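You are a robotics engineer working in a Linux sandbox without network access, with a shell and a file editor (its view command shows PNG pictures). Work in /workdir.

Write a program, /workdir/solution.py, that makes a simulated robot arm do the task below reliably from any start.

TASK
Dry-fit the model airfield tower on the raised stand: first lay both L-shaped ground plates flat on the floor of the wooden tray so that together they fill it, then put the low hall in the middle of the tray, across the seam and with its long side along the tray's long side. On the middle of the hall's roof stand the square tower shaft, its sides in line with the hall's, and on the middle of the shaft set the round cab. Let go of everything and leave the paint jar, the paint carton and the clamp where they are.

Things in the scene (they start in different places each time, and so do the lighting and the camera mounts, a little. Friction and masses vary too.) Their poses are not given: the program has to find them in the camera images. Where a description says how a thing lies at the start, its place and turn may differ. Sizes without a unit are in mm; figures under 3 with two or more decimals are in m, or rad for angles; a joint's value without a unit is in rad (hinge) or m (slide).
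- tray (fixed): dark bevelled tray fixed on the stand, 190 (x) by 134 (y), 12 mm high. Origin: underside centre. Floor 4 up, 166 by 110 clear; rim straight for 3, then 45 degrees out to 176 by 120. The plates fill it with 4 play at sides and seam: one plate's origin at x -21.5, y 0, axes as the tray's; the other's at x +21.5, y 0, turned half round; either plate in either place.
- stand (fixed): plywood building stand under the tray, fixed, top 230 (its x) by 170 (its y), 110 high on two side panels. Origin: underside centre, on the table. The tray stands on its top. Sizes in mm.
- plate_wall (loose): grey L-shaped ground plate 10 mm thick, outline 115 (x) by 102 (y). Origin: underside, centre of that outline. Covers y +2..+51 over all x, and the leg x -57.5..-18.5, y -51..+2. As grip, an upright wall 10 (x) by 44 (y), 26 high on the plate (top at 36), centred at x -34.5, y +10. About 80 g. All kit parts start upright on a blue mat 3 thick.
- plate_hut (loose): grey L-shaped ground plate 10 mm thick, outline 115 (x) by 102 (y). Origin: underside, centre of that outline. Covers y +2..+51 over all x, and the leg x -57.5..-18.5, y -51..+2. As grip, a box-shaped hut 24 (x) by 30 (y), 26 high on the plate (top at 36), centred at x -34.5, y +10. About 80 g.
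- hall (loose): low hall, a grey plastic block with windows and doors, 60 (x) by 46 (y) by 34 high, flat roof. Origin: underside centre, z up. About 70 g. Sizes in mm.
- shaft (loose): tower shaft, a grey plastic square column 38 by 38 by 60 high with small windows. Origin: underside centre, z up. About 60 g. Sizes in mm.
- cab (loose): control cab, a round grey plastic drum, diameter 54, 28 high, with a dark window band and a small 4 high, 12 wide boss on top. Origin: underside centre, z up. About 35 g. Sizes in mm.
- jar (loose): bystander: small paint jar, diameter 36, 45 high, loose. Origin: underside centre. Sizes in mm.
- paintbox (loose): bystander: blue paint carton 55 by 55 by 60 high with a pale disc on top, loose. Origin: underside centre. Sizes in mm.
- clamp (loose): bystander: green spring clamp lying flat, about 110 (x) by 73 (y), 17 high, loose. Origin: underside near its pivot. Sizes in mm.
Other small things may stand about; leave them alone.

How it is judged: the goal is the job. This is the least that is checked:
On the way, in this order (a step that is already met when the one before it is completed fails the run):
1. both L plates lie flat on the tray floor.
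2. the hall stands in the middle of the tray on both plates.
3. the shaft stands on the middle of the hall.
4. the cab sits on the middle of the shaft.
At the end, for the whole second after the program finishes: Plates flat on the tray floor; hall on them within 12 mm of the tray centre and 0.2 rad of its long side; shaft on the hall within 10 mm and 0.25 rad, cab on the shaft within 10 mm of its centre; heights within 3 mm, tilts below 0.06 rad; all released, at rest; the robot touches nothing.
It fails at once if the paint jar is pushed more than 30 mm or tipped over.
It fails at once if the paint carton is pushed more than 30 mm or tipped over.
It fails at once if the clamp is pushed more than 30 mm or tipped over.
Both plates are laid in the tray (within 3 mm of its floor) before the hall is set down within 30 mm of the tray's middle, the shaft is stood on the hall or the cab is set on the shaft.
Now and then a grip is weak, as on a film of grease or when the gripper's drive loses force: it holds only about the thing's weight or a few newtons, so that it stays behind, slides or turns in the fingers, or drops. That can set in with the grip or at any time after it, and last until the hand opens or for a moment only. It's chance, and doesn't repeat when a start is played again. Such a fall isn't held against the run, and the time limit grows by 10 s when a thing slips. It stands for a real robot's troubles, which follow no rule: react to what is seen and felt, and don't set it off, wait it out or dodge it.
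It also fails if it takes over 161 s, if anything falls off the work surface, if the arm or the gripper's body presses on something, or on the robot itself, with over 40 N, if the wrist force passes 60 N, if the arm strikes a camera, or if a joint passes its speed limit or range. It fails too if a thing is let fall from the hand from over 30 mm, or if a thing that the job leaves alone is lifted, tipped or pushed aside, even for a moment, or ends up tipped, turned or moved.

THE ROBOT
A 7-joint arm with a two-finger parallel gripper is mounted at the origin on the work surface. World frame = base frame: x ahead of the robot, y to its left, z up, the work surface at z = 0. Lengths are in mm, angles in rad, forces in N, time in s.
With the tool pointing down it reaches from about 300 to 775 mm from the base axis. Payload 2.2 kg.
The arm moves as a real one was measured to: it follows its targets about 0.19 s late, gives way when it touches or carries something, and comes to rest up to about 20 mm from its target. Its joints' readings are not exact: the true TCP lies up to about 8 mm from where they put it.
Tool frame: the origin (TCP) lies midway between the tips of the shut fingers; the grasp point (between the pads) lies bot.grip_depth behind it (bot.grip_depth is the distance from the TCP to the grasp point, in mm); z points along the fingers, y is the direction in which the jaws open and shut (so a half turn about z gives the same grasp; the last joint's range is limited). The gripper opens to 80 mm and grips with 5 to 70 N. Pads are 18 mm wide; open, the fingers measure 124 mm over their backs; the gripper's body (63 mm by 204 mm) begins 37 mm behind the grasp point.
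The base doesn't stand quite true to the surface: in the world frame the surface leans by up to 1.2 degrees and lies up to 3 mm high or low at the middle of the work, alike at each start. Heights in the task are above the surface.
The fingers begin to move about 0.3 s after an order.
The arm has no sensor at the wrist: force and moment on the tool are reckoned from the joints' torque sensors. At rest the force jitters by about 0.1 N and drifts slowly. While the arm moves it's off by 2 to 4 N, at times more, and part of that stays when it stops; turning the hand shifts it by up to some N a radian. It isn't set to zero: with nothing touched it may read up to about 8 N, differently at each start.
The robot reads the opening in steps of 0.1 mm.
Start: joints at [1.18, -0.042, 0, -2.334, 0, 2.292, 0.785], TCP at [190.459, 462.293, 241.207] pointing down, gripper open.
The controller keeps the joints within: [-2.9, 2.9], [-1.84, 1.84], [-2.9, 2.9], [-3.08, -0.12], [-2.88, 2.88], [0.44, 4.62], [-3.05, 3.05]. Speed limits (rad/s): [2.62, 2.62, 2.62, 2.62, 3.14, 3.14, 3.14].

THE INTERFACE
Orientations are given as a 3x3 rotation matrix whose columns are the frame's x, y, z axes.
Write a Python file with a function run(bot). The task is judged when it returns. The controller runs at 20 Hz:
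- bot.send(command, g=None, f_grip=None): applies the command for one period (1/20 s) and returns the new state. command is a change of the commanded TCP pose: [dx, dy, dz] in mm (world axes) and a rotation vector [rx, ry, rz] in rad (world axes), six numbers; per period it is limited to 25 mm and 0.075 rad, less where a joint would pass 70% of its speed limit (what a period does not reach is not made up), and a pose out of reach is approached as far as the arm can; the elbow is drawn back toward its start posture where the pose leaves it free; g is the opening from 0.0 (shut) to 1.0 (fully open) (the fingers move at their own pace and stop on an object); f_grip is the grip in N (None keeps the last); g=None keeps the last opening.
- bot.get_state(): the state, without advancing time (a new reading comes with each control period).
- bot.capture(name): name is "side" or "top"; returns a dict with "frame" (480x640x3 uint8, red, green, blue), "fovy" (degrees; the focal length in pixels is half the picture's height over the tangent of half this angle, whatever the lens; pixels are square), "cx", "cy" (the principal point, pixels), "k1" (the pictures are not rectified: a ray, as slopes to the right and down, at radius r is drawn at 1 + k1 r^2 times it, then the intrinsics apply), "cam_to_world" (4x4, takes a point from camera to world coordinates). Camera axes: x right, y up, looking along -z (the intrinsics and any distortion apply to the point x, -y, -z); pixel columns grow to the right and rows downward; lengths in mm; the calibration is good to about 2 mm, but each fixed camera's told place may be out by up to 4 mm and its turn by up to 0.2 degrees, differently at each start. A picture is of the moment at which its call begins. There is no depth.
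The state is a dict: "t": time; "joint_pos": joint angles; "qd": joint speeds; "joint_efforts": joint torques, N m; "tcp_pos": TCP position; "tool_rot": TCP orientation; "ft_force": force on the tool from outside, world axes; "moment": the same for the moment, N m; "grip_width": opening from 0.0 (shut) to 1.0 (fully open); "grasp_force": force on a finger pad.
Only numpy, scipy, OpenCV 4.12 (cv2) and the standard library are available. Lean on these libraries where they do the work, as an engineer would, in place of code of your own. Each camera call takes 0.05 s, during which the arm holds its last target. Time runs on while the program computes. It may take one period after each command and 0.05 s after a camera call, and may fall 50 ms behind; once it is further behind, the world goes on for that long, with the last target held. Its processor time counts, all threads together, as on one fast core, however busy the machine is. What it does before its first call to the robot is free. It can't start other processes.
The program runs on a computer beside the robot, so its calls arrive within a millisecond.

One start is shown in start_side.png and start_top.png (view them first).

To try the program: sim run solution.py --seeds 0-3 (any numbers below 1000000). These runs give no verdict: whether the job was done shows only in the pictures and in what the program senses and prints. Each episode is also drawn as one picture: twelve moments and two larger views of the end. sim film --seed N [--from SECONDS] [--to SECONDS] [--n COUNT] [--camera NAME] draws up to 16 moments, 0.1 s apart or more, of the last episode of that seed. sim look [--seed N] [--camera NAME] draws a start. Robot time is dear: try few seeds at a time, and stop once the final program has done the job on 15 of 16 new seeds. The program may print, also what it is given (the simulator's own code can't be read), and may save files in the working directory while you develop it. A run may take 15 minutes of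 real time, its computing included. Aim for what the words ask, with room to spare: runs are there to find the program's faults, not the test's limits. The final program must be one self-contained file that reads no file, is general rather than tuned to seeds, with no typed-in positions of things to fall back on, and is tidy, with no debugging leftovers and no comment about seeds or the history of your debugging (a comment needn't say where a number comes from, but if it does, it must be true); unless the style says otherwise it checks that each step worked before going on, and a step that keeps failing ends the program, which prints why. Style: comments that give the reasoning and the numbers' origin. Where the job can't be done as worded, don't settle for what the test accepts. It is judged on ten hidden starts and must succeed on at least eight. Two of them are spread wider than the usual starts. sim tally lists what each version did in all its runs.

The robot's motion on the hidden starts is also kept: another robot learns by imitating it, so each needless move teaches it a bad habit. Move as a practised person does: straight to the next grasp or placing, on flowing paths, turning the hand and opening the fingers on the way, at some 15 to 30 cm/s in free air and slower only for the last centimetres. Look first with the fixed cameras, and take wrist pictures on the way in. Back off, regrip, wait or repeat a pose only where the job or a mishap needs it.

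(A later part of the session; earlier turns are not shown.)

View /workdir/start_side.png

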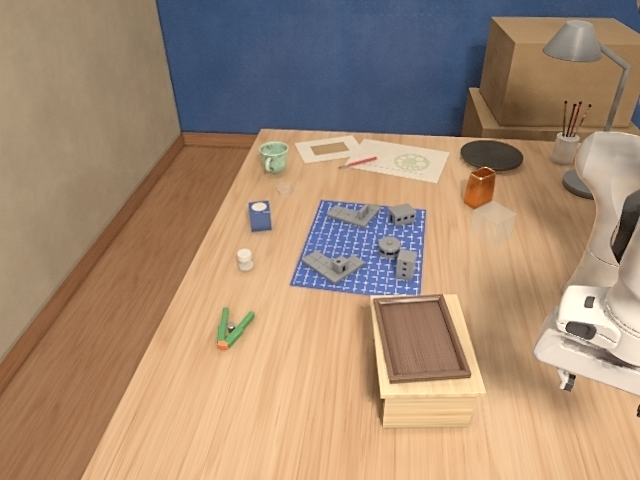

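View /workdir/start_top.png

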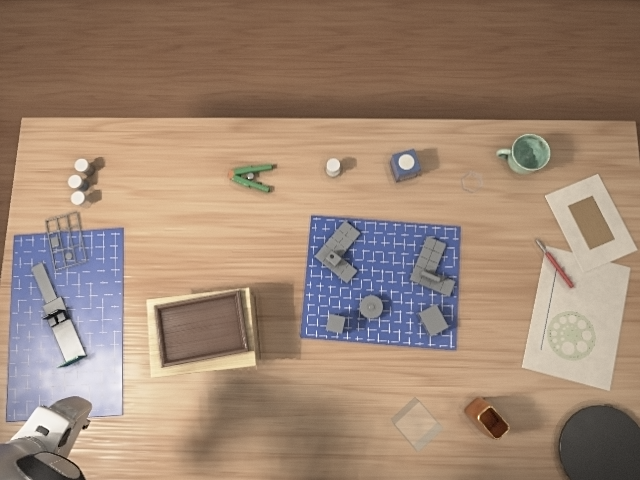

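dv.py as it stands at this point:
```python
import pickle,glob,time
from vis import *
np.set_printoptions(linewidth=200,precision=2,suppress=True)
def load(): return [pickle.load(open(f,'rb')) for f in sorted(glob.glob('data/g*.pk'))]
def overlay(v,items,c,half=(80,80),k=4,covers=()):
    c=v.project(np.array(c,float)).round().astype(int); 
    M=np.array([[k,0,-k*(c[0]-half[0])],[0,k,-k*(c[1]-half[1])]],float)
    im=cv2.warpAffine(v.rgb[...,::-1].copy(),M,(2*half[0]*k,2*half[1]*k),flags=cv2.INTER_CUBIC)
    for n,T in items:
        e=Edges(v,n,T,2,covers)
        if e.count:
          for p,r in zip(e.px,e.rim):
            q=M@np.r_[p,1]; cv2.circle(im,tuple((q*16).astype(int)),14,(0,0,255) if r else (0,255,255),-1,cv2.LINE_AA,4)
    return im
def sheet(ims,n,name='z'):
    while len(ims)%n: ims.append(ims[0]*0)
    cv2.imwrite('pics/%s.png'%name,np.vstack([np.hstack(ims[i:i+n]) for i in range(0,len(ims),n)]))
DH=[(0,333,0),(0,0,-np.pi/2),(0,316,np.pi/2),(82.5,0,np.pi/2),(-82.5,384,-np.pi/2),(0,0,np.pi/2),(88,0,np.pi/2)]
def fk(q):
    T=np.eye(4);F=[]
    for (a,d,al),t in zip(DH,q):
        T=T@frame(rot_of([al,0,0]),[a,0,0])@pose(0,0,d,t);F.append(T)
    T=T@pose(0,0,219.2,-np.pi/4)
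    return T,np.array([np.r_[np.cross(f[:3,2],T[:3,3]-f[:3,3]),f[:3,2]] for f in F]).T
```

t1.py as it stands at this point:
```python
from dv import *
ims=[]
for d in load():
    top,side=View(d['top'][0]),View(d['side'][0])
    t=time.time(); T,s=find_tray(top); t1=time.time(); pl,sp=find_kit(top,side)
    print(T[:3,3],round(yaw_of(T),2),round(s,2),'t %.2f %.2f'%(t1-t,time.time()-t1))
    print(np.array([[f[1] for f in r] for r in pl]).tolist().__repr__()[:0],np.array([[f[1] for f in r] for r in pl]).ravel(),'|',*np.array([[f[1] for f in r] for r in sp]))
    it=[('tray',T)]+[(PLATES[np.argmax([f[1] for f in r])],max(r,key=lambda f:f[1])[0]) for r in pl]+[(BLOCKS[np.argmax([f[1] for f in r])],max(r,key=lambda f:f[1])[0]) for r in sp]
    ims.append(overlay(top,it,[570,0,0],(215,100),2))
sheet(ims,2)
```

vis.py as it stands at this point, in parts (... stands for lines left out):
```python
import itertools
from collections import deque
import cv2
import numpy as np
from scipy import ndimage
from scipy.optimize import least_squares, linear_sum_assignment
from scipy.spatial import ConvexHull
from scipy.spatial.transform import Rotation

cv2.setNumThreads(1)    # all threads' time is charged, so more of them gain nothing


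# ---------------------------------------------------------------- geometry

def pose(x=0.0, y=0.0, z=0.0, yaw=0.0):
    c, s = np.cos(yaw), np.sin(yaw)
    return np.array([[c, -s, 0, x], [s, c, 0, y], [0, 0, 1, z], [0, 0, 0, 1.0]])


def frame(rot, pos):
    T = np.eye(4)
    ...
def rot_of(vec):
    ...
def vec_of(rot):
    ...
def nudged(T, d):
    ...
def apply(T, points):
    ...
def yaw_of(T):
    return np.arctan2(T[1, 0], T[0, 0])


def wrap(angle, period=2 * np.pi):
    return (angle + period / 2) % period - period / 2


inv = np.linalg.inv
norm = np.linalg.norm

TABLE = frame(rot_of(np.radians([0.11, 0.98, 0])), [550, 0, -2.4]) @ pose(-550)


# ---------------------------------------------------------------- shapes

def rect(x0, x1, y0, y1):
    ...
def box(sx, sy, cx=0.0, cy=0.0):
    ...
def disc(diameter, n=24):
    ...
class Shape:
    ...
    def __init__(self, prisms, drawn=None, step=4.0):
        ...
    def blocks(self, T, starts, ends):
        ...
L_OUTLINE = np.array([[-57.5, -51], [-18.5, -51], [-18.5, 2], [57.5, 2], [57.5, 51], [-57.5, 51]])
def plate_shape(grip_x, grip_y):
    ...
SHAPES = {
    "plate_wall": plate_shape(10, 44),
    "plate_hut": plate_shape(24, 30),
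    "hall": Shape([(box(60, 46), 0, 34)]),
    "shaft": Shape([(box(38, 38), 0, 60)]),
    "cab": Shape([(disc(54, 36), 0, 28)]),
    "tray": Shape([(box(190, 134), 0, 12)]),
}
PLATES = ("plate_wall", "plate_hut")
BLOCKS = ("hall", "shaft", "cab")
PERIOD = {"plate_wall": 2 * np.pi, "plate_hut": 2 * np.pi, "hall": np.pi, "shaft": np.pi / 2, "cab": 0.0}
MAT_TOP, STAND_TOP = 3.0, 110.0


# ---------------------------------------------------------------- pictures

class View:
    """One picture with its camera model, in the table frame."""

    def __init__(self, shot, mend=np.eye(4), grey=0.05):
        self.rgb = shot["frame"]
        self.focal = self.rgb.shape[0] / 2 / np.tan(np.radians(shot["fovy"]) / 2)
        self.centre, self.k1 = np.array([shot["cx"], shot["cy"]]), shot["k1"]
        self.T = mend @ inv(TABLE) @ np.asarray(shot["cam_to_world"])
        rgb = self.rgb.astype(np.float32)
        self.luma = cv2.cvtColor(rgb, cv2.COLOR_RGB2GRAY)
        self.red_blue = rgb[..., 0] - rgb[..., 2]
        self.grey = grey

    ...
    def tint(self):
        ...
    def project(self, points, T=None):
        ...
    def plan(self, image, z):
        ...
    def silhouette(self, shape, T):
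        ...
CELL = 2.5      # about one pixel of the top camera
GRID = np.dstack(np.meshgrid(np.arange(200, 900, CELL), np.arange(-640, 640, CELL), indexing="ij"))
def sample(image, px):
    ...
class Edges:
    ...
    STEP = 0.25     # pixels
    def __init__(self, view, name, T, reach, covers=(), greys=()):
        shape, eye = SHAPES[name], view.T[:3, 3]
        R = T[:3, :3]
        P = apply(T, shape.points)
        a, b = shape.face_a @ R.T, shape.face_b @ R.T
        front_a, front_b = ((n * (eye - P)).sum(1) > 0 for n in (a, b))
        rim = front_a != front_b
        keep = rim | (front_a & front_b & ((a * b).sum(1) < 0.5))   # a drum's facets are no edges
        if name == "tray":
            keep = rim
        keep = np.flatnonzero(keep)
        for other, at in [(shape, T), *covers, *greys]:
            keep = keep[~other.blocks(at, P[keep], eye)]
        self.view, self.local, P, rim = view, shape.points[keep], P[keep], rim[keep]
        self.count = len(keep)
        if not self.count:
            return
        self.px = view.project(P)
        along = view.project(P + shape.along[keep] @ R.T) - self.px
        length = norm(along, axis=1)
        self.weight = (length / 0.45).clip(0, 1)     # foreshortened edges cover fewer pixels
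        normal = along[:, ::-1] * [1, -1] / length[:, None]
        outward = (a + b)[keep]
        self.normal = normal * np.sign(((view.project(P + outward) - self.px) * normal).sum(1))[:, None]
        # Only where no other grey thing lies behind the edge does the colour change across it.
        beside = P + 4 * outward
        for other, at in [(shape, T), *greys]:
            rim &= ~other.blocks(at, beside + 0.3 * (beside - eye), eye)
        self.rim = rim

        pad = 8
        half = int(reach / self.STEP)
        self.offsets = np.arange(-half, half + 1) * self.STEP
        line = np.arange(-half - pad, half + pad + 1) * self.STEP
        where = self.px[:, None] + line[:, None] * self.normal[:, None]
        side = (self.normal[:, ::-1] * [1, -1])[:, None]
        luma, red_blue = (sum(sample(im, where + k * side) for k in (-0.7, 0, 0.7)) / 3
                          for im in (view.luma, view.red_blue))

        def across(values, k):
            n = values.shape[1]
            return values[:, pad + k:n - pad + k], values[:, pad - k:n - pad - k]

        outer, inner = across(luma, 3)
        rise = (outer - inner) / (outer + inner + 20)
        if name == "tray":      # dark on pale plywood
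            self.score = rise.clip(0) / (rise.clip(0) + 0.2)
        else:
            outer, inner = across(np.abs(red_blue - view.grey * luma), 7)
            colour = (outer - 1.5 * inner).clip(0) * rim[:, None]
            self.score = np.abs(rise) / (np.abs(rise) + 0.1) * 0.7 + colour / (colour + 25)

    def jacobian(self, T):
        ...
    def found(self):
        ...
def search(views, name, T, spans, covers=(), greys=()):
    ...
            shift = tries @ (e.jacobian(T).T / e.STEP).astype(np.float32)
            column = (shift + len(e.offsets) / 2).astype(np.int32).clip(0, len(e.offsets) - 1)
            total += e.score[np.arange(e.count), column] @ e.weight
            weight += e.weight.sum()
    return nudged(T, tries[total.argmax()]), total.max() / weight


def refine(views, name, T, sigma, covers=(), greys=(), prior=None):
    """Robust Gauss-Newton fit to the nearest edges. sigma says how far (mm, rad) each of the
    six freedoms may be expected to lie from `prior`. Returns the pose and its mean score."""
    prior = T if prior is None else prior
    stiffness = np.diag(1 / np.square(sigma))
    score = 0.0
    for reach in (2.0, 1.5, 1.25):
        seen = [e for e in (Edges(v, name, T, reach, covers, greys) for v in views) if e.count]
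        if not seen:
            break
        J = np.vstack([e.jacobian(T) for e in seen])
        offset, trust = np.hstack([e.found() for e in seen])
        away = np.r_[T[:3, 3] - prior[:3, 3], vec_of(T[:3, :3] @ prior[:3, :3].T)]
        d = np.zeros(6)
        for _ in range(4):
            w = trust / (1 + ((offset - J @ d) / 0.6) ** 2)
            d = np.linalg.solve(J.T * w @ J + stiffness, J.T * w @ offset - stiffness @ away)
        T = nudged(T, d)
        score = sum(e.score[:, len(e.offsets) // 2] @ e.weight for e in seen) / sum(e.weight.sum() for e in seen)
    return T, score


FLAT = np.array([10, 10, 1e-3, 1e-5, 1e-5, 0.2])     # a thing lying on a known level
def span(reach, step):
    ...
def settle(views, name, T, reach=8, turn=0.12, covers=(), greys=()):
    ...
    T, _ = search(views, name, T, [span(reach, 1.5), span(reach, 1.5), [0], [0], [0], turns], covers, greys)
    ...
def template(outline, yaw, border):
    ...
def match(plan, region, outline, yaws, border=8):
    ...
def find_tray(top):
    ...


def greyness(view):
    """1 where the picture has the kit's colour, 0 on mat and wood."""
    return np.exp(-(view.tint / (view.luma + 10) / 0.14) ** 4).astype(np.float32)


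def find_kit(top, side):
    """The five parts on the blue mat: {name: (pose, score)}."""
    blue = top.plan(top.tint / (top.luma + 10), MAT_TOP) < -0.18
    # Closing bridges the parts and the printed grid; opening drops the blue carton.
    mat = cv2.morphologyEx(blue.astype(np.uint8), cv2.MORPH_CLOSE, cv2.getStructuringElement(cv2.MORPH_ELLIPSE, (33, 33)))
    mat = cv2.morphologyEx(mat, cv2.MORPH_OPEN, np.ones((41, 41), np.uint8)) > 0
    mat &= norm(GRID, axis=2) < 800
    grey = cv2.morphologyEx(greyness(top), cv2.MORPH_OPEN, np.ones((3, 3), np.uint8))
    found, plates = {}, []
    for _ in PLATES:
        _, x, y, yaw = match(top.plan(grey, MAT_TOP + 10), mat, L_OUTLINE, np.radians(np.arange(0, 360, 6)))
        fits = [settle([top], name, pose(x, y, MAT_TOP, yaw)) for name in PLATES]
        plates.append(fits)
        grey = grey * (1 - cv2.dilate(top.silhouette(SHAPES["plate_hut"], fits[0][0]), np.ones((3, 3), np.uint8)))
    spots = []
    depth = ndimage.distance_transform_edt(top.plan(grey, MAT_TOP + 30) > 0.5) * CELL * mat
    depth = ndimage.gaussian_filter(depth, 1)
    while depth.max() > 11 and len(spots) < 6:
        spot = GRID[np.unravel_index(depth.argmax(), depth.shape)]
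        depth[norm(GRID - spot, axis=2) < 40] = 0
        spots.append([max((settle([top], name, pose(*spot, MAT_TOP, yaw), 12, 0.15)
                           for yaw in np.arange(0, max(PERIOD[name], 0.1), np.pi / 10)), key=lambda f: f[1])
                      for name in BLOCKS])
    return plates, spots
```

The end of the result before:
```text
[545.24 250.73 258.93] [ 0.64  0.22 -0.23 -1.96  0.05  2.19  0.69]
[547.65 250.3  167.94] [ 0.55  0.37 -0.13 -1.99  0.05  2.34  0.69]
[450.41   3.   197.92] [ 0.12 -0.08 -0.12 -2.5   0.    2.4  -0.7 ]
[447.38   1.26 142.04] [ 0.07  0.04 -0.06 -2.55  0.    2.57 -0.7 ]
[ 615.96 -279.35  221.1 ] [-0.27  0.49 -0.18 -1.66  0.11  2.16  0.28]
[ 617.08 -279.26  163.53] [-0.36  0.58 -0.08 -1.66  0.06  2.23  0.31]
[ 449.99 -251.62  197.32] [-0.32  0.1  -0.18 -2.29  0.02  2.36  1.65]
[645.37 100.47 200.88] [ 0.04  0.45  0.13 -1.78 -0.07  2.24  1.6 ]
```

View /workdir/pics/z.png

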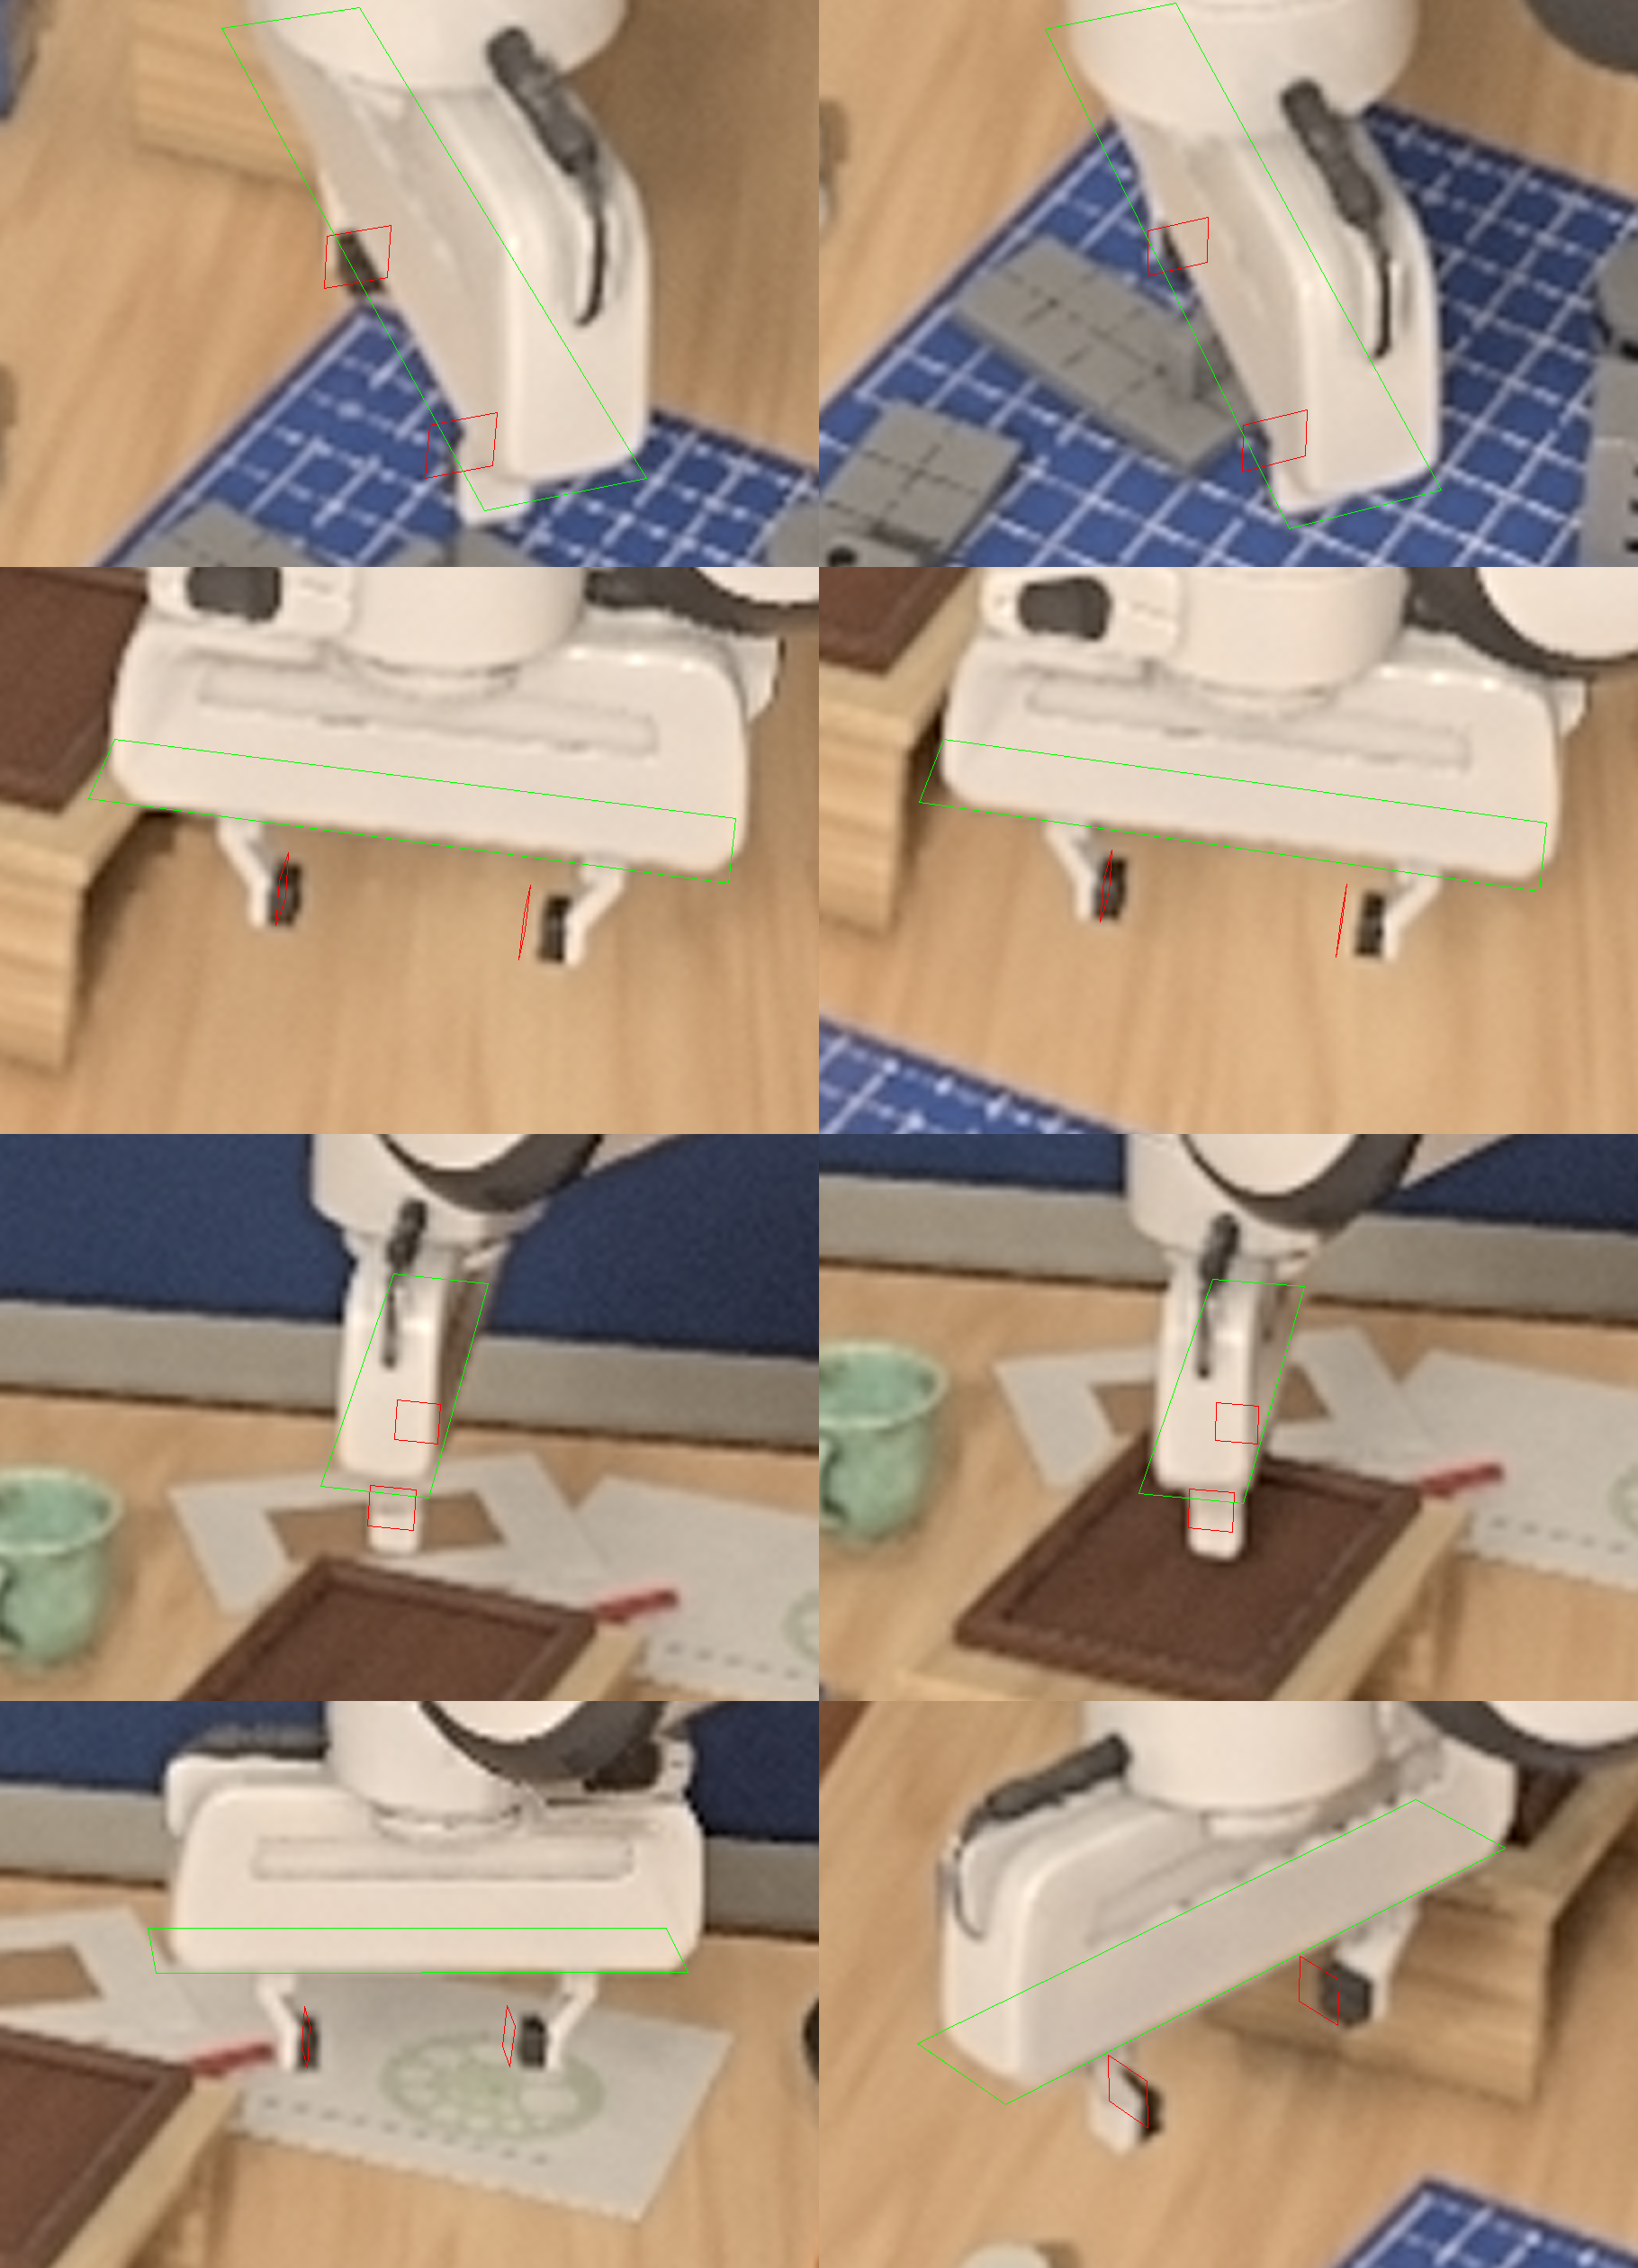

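```bash
cd /workdir; python3 - <<'E'
s=open('vis.py').read()
s=s[:s.index('def find_kit')]
s=s.replace("""        rise = (outer - inner) / (outer + inner + 20)
        if name == "tray":      # dark on pale plywood
            self.score = rise.clip(0) / (rise.clip(0) + 0.2)
""","""        rise = (outer - inner) / (2 * luma.mean(1, keepdims=True) + 20)
        if name == "tray":
            # Dark on pale plywood. The edge of the tray's shadow is that too, so the inner
            # side must also be as dark as the tray's own floor.
            floor = np.median(sample(view.luma, view.project(apply(T, [np.c_[box(120, 80), [4] * 4]]))))
            dark = (1.9 - across(luma, 6)[1] / floor * 0.8).clip(0.2, 1)
            self.score = rise.clip(0) / (rise.clip(0) + 0.1) * dark
""")
s+='''
def find_mat(top):
    """The blue mats within the arm's reach, as a mask on GRID."""
    blue = (top.plan(top.tint / (top.luma + 10), MAT_TOP) < -0.18).astype(np.uint8)
    # Closing bridges the parts and the printed grid; opening drops the blue carton.
    mat = cv2.morphologyEx(cv2.morphologyEx(blue, cv2.MORPH_CLOSE, np.ones((27, 27), np.uint8)),
                           cv2.MORPH_OPEN, np.ones((41, 41), np.uint8))
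    return (mat > 0) & (norm(GRID, axis=2) < 820)


def solids(things, but=None):
    return [(SHAPES[name], T) for name, T in things.items() if name not in ("tray", but)]


def best_turn(views, name, T, reach, covers=(), greys=()):
    """Like settle, but with nothing known of the turn."""
    turns = span(0.2, 0.05) if PERIOD[name] else [0]
    spans = [span(reach, 2), span(reach, 2), [0], [0], [0], turns]
    T, _ = max((search(views, name, T @ pose(yaw=yaw), spans, covers, greys)
                for yaw in np.arange(0, max(PERIOD[name], 0.1) - 0.01, np.pi / 8)), key=lambda fit: fit[1])
    return settle(views, name, T, 3, 0.06, covers, greys)


def align(views, things, reaches):
    """Bundle adjustment: correct both cameras' poses and the things' places together, so that
    what the two cameras say agrees far better than their calibration does."""
    size = 12 + 3 * len(things)
    # Standard deviations that go with errors of up to 4 mm and 0.2 degrees.
    stiffness = 1 / np.square(np.r_[np.tile([2.5] * 3 + [0.002] * 3, 2), np.tile([30, 30, 1], len(things))])
    for reach in reaches:
        rows, finds = [], []
        for i, (name, T) in enumerate(things.items()):
            covers = [(STAND, things["tray"])] * (name != "tray")
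            for c, view in enumerate(views):
                e = Edges(view, name, T, reach, covers, solids(things, name))
                if e.count:
                    J, row = e.jacobian(T), np.zeros((e.count, size))
                    row[:, 6 * c:6 * c + 6] = -np.c_[J[:, :3], np.cross(apply(T, e.local) - view.T[:3, 3], J[:, :3])]
                    row[:, 12 + 3 * i:15 + 3 * i] = J[:, [0, 1, 5]]
                    rows.append(row)
                    finds.append(e.found())
        away = np.r_[(*(difference(v.T, v.told) for v in views), np.zeros(size - 12))]
        d = solve(np.vstack(rows), *np.hstack(finds), stiffness, away, max(0.6, reach / 3))
        for c, view in enumerate(views):
            view.T = nudged(view.T, d[6 * c:6 * c + 6])
        for name, (dx, dy, turn) in zip(things, d[12:].reshape(-1, 3)):
            things[name] = nudged(things[name], [dx, dy, 0, 0, 0, turn])


def survey(top, side):
    """Poses of the tray and the five parts, and the mat's mask. Corrects the two views."""
    views = [top, side]
    things = {"tray": find_tray(top)[0]}
    covers = [(STAND, things["tray"])]
    mat = find_mat(top)
    if not mat.any():
        raise Failure("no blue mat in view")
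    grey = cv2.morphologyEx(greyness(top), cv2.MORPH_OPEN, np.ones((3, 3), np.uint8))
    for name in PLATES:     # the names are provisional: the outlines are alike
        _, x, y, yaw = match(top.plan(grey, MAT_TOP + 10), mat, L_OUTLINE, np.radians(np.arange(0, 360, 6)))
        things[name] = settle([top], name, pose(x, y, MAT_TOP, yaw))[0]
        grey *= 1 - cv2.dilate(top.silhouette(SHAPES[name], things[name]), np.ones((3, 3), np.uint8))
    align(views, things, (5, 3))
    for view in views:      # the plates serve as a grey card
        card = sum(cv2.erode(view.silhouette(SHAPES[n], things[n]), np.ones((5, 5), np.uint8)) for n in PLATES) > 0
        view.grey = np.median(view.red_blue[card] / (view.luma[card] + 1))
    fits = [[settle(views, name, things[spot], 3, 0.03, covers) for name in PLATES] for spot in PLATES]
    scores = assign(things, PLATES, fits)

    # The blocks are what else is grey and at least 22 across on the mat.
    near_mat = cv2.dilate(mat.astype(np.uint8), np.ones((9, 9), np.uint8))
    depth = ndimage.gaussian_filter(ndimage.distance_transform_edt(top.plan(grey, MAT_TOP + 30) > 0.5), 1) * CELL
    between = (things[PLATES[0]][:2, 3] + things[PLATES[1]][:2, 3]) / 2
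    depth *= near_mat * (norm(GRID - between, axis=2) < 330) * (depth < 36)
    fits = []
    while depth.max() > 11 and len(fits) < 7:
        spot = GRID[np.unravel_index(depth.argmax(), depth.shape)]
        depth[norm(GRID - spot, axis=2) < 40] = 0
        fits.append([best_turn(views, name, pose(*spot, MAT_TOP), 12, covers, solids(things)) for name in BLOCKS])
    if len(fits) < len(BLOCKS):
        raise Failure("the hall, shaft and cab are not all in view on the mat")
    scores += assign(things, BLOCKS, fits)
    align(views, things, (2, 1.5))
    things["tray"] = settle(views, "tray", things["tray"], 6, 0.03)[0]
    align(views, things, (1.5, 1.5))
    DBG(scores=scores, fits=fits)
    if min(scores) < SEEN:
        raise Failure("a part on the mat was not recognised")
    return things, mat


def assign(things, names, fits):
    """Give each name one of the spots (rows of fits), with the best total score."""
    scores = np.array([[score for _, score in row] for row in fits])
    spots, columns = linear_sum_assignment(-scores)
    things.update({names[c]: fits[s][c][0] for s, c in zip(spots, columns)})
    return list(scores[spots, columns])
'''
s=s.replace('''inv = np.linalg.inv
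''','''def difference(T, origin):
    """The nudge that takes `origin` to T."""
    return np.r_[T[:3, 3] - origin[:3, 3], vec_of(T[:3, :3] @ origin[:3, :3].T)]


inv = np.linalg.inv
''')
s=s.replace('''# ---------------------------------------------------------------- geometry''','''class Failure(Exception):
    """The job cannot go on; the text says why."""


def DBG(**k): pass

# ---------------------------------------------------------------- geometry''')
s=s.replace('''MAT_TOP, STAND_TOP = 3.0, 110.0
''','''MAT_TOP, STAND_TOP = 3.0, 110.0
# The stand in the tray's frame, 230 by 170 grown by 20 all round: the tray sits off-centre and askew.
STAND = Shape([(box(270, 210), -STAND_TOP, 0)], step=100)
SEEN = 0.3
''')
s=s.replace("""        self.T = mend @ inv(TABLE) @ np.asarray(shot["cam_to_world"])
""","""        self.told = inv(TABLE) @ np.asarray(shot["cam_to_world"])
        self.T = self.told if like is None else like.T
""").replace("mend=np.eye(4), grey=0.05","like=None").replace("self.grey = grey","self.grey = 0.05 if like is None else like.grey")
a=s.index("        away = np.r_[T[:3, 3] - prior");b=s.index("        T = nudged(T, d)\n")
s=s[:a]+"        T = nudged(T, solve(J, offset, trust, 1 / np.square(sigma), difference(T, prior)))\n"+s[b+len("        T = nudged(T, d)\n"):]
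s=s.replace("    stiffness = np.diag(1 / np.square(sigma))\n","")
s=s.replace('''def refine(''','''def solve(J, offset, trust, stiffness, away, scale=0.6):
    """The step that brings edges onto the offsets found for them (Cauchy weights, `scale`
    pixels wide), against a prior of the given stiffness from which we are already `away`."""
    d = np.zeros(J.shape[1])
    for _ in range(5):
        w = trust / (1 + ((offset - J @ d) / scale) ** 2)
        d = np.linalg.solve(J.T * w @ J + np.diag(stiffness), J.T * w @ offset - stiffness * away)
    return d


def refine(''')
open('vis.py','w').write(s)
E
cat > t1.py <<'E'
from dv import *
import vis
ims=[];i2=[]
def dbg(scores,fits): print('  sc',np.array(scores),'|',*np.array([[f[1] for f in r] for r in fits]))
vis.DBG=dbg
for d in load():
    top,side=View(d['top'][0]),View(d['side'][0])
    t=time.time(); th,mat=survey(top,side); print('t %.2f'%(time.time()-t),top.grey,side.grey,difference(top.T,top.told)*[1,1,1,57,57,57])
    it=list(th.items())
    for v in (top,side):
        ims.append(overlay(v,it,th['tray'][:3,3],(60,45),4)); i2.append(overlay(v,it,np.mean([T[:3,3] for n,T in it[1:]],0),(80,70),3))
sheet(ims,4);sheet(i2,4,'y')
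E
python3 t1.py
```

View /workdir/pics/z.png

View /workdir/pics/y.png

```text
  sc [0.57 0.61 0.68 0.55 0.65] | [0.46 0.46 0.68] [0.55 0.33 0.45] [0.46 0.65 0.46]
t 2.59 0.035003465 0.09488076 [-1.41 -2.19 -0.86 -0.12  0.07  0.01]
  sc [0.62 0.65 0.65 0.64 0.56] | [0.43 0.38 0.65] [0.64 0.38 0.45] [0.38 0.56 0.36]
t 2.09 0.025846248 0.090751305 [ 0.59 -3.34 -0.22 -0.17 -0.04 -0.02]
  sc [0.59 0.58 0.68 0.68 0.5 ] | [0.44 0.45 0.68] [0.68 0.4  0.48] [0.39 0.5  0.39]
t 2.56 0.033296984 0.12789008 [-0.05 -0.26 -2.96 -0.04 -0.01  0.06]
  sc [0.64 0.63 0.61 0.7  0.62] | [0.49 0.38 0.61] [0.7  0.41 0.49] [0.42 0.62 0.45]
t 1.97 0.049143154 0.10591326 [-0.35 -0.49 -1.09  0.02  0.05  0.02]
  sc [0.62 0.65 0.72 0.63 0.63] | [0.48 0.43 0.72] [0.63 0.3  0.45] [0.38 0.63 0.36]
t 1.91 0.021663154 0.09178803 [ 0.17 -2.13 -0.   -0.08  0.02  0.07]
  sc [0.6  0.61 0.67 0.63 0.54] | [0.42 0.44 0.67] [0.63 0.38 0.5 ] [0.39 0.54 0.42]
t 2.34 0.035754383 0.104248114 [ 0.64 -1.    0.91 -0.08 -0.02  0.1 ]
  sc [0.62 0.58 0.6  0.6  0.62] | [0.38 0.38 0.6 ] [0.6  0.41 0.45] [0.38 0.62 0.41]
t 2.47 0.040106203 0.124130175 [ 0.49  0.18 -1.62  0.01 -0.   -0.06]
  sc [0.65 0.64 0.74 0.7  0.65] | [0.45 0.49 0.74] [0.7  0.39 0.5 ] [0.45 0.65 0.39]
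t 2.00 0.024635091 0.074867114 [ 0.84 -0.89  0.29 -0.01 -0.03  0.01]
  sc [0.61 0.63 0.66 0.59 0.57] | [0.47 0.42 0.66] [0.59 0.28 0.38] [0.39 0.57 0.35]
t 1.82 0.05694797 0.12493233 [-1.33 -1.5  -1.97 -0.01  0.08  0.16]
  sc [0.56 0.59 0.61 0.63 0.55] | [0.41 0.37 0.61] [0.63 0.44 0.46] [0.38 0.55 0.4 ]
t 2.64 0.0342006 0.122041345 [-0.64 -1.63 -2.38 -0.1   0.05  0.01]
  sc [0.58 0.61 0.66 0.69 0.5 ] | [0.43 0.43 0.66] [0.69 0.35 0.5 ] [0.38 0.5  0.4 ]
t 2.45 0.023106784 0.089755185 [ 2.19 -1.68 -2.59 -0.07 -0.08 -0.06]
  sc [0.53 0.57 0.64 0.59 0.48] | [0.42 0.38 0.64] [0.59 0.36 0.4 ] [0.41 0.48 0.42]
t 2.64 0.02667046 0.09614953 [-0.3   0.38 -1.21 -0.01  0.04  0.05]
```

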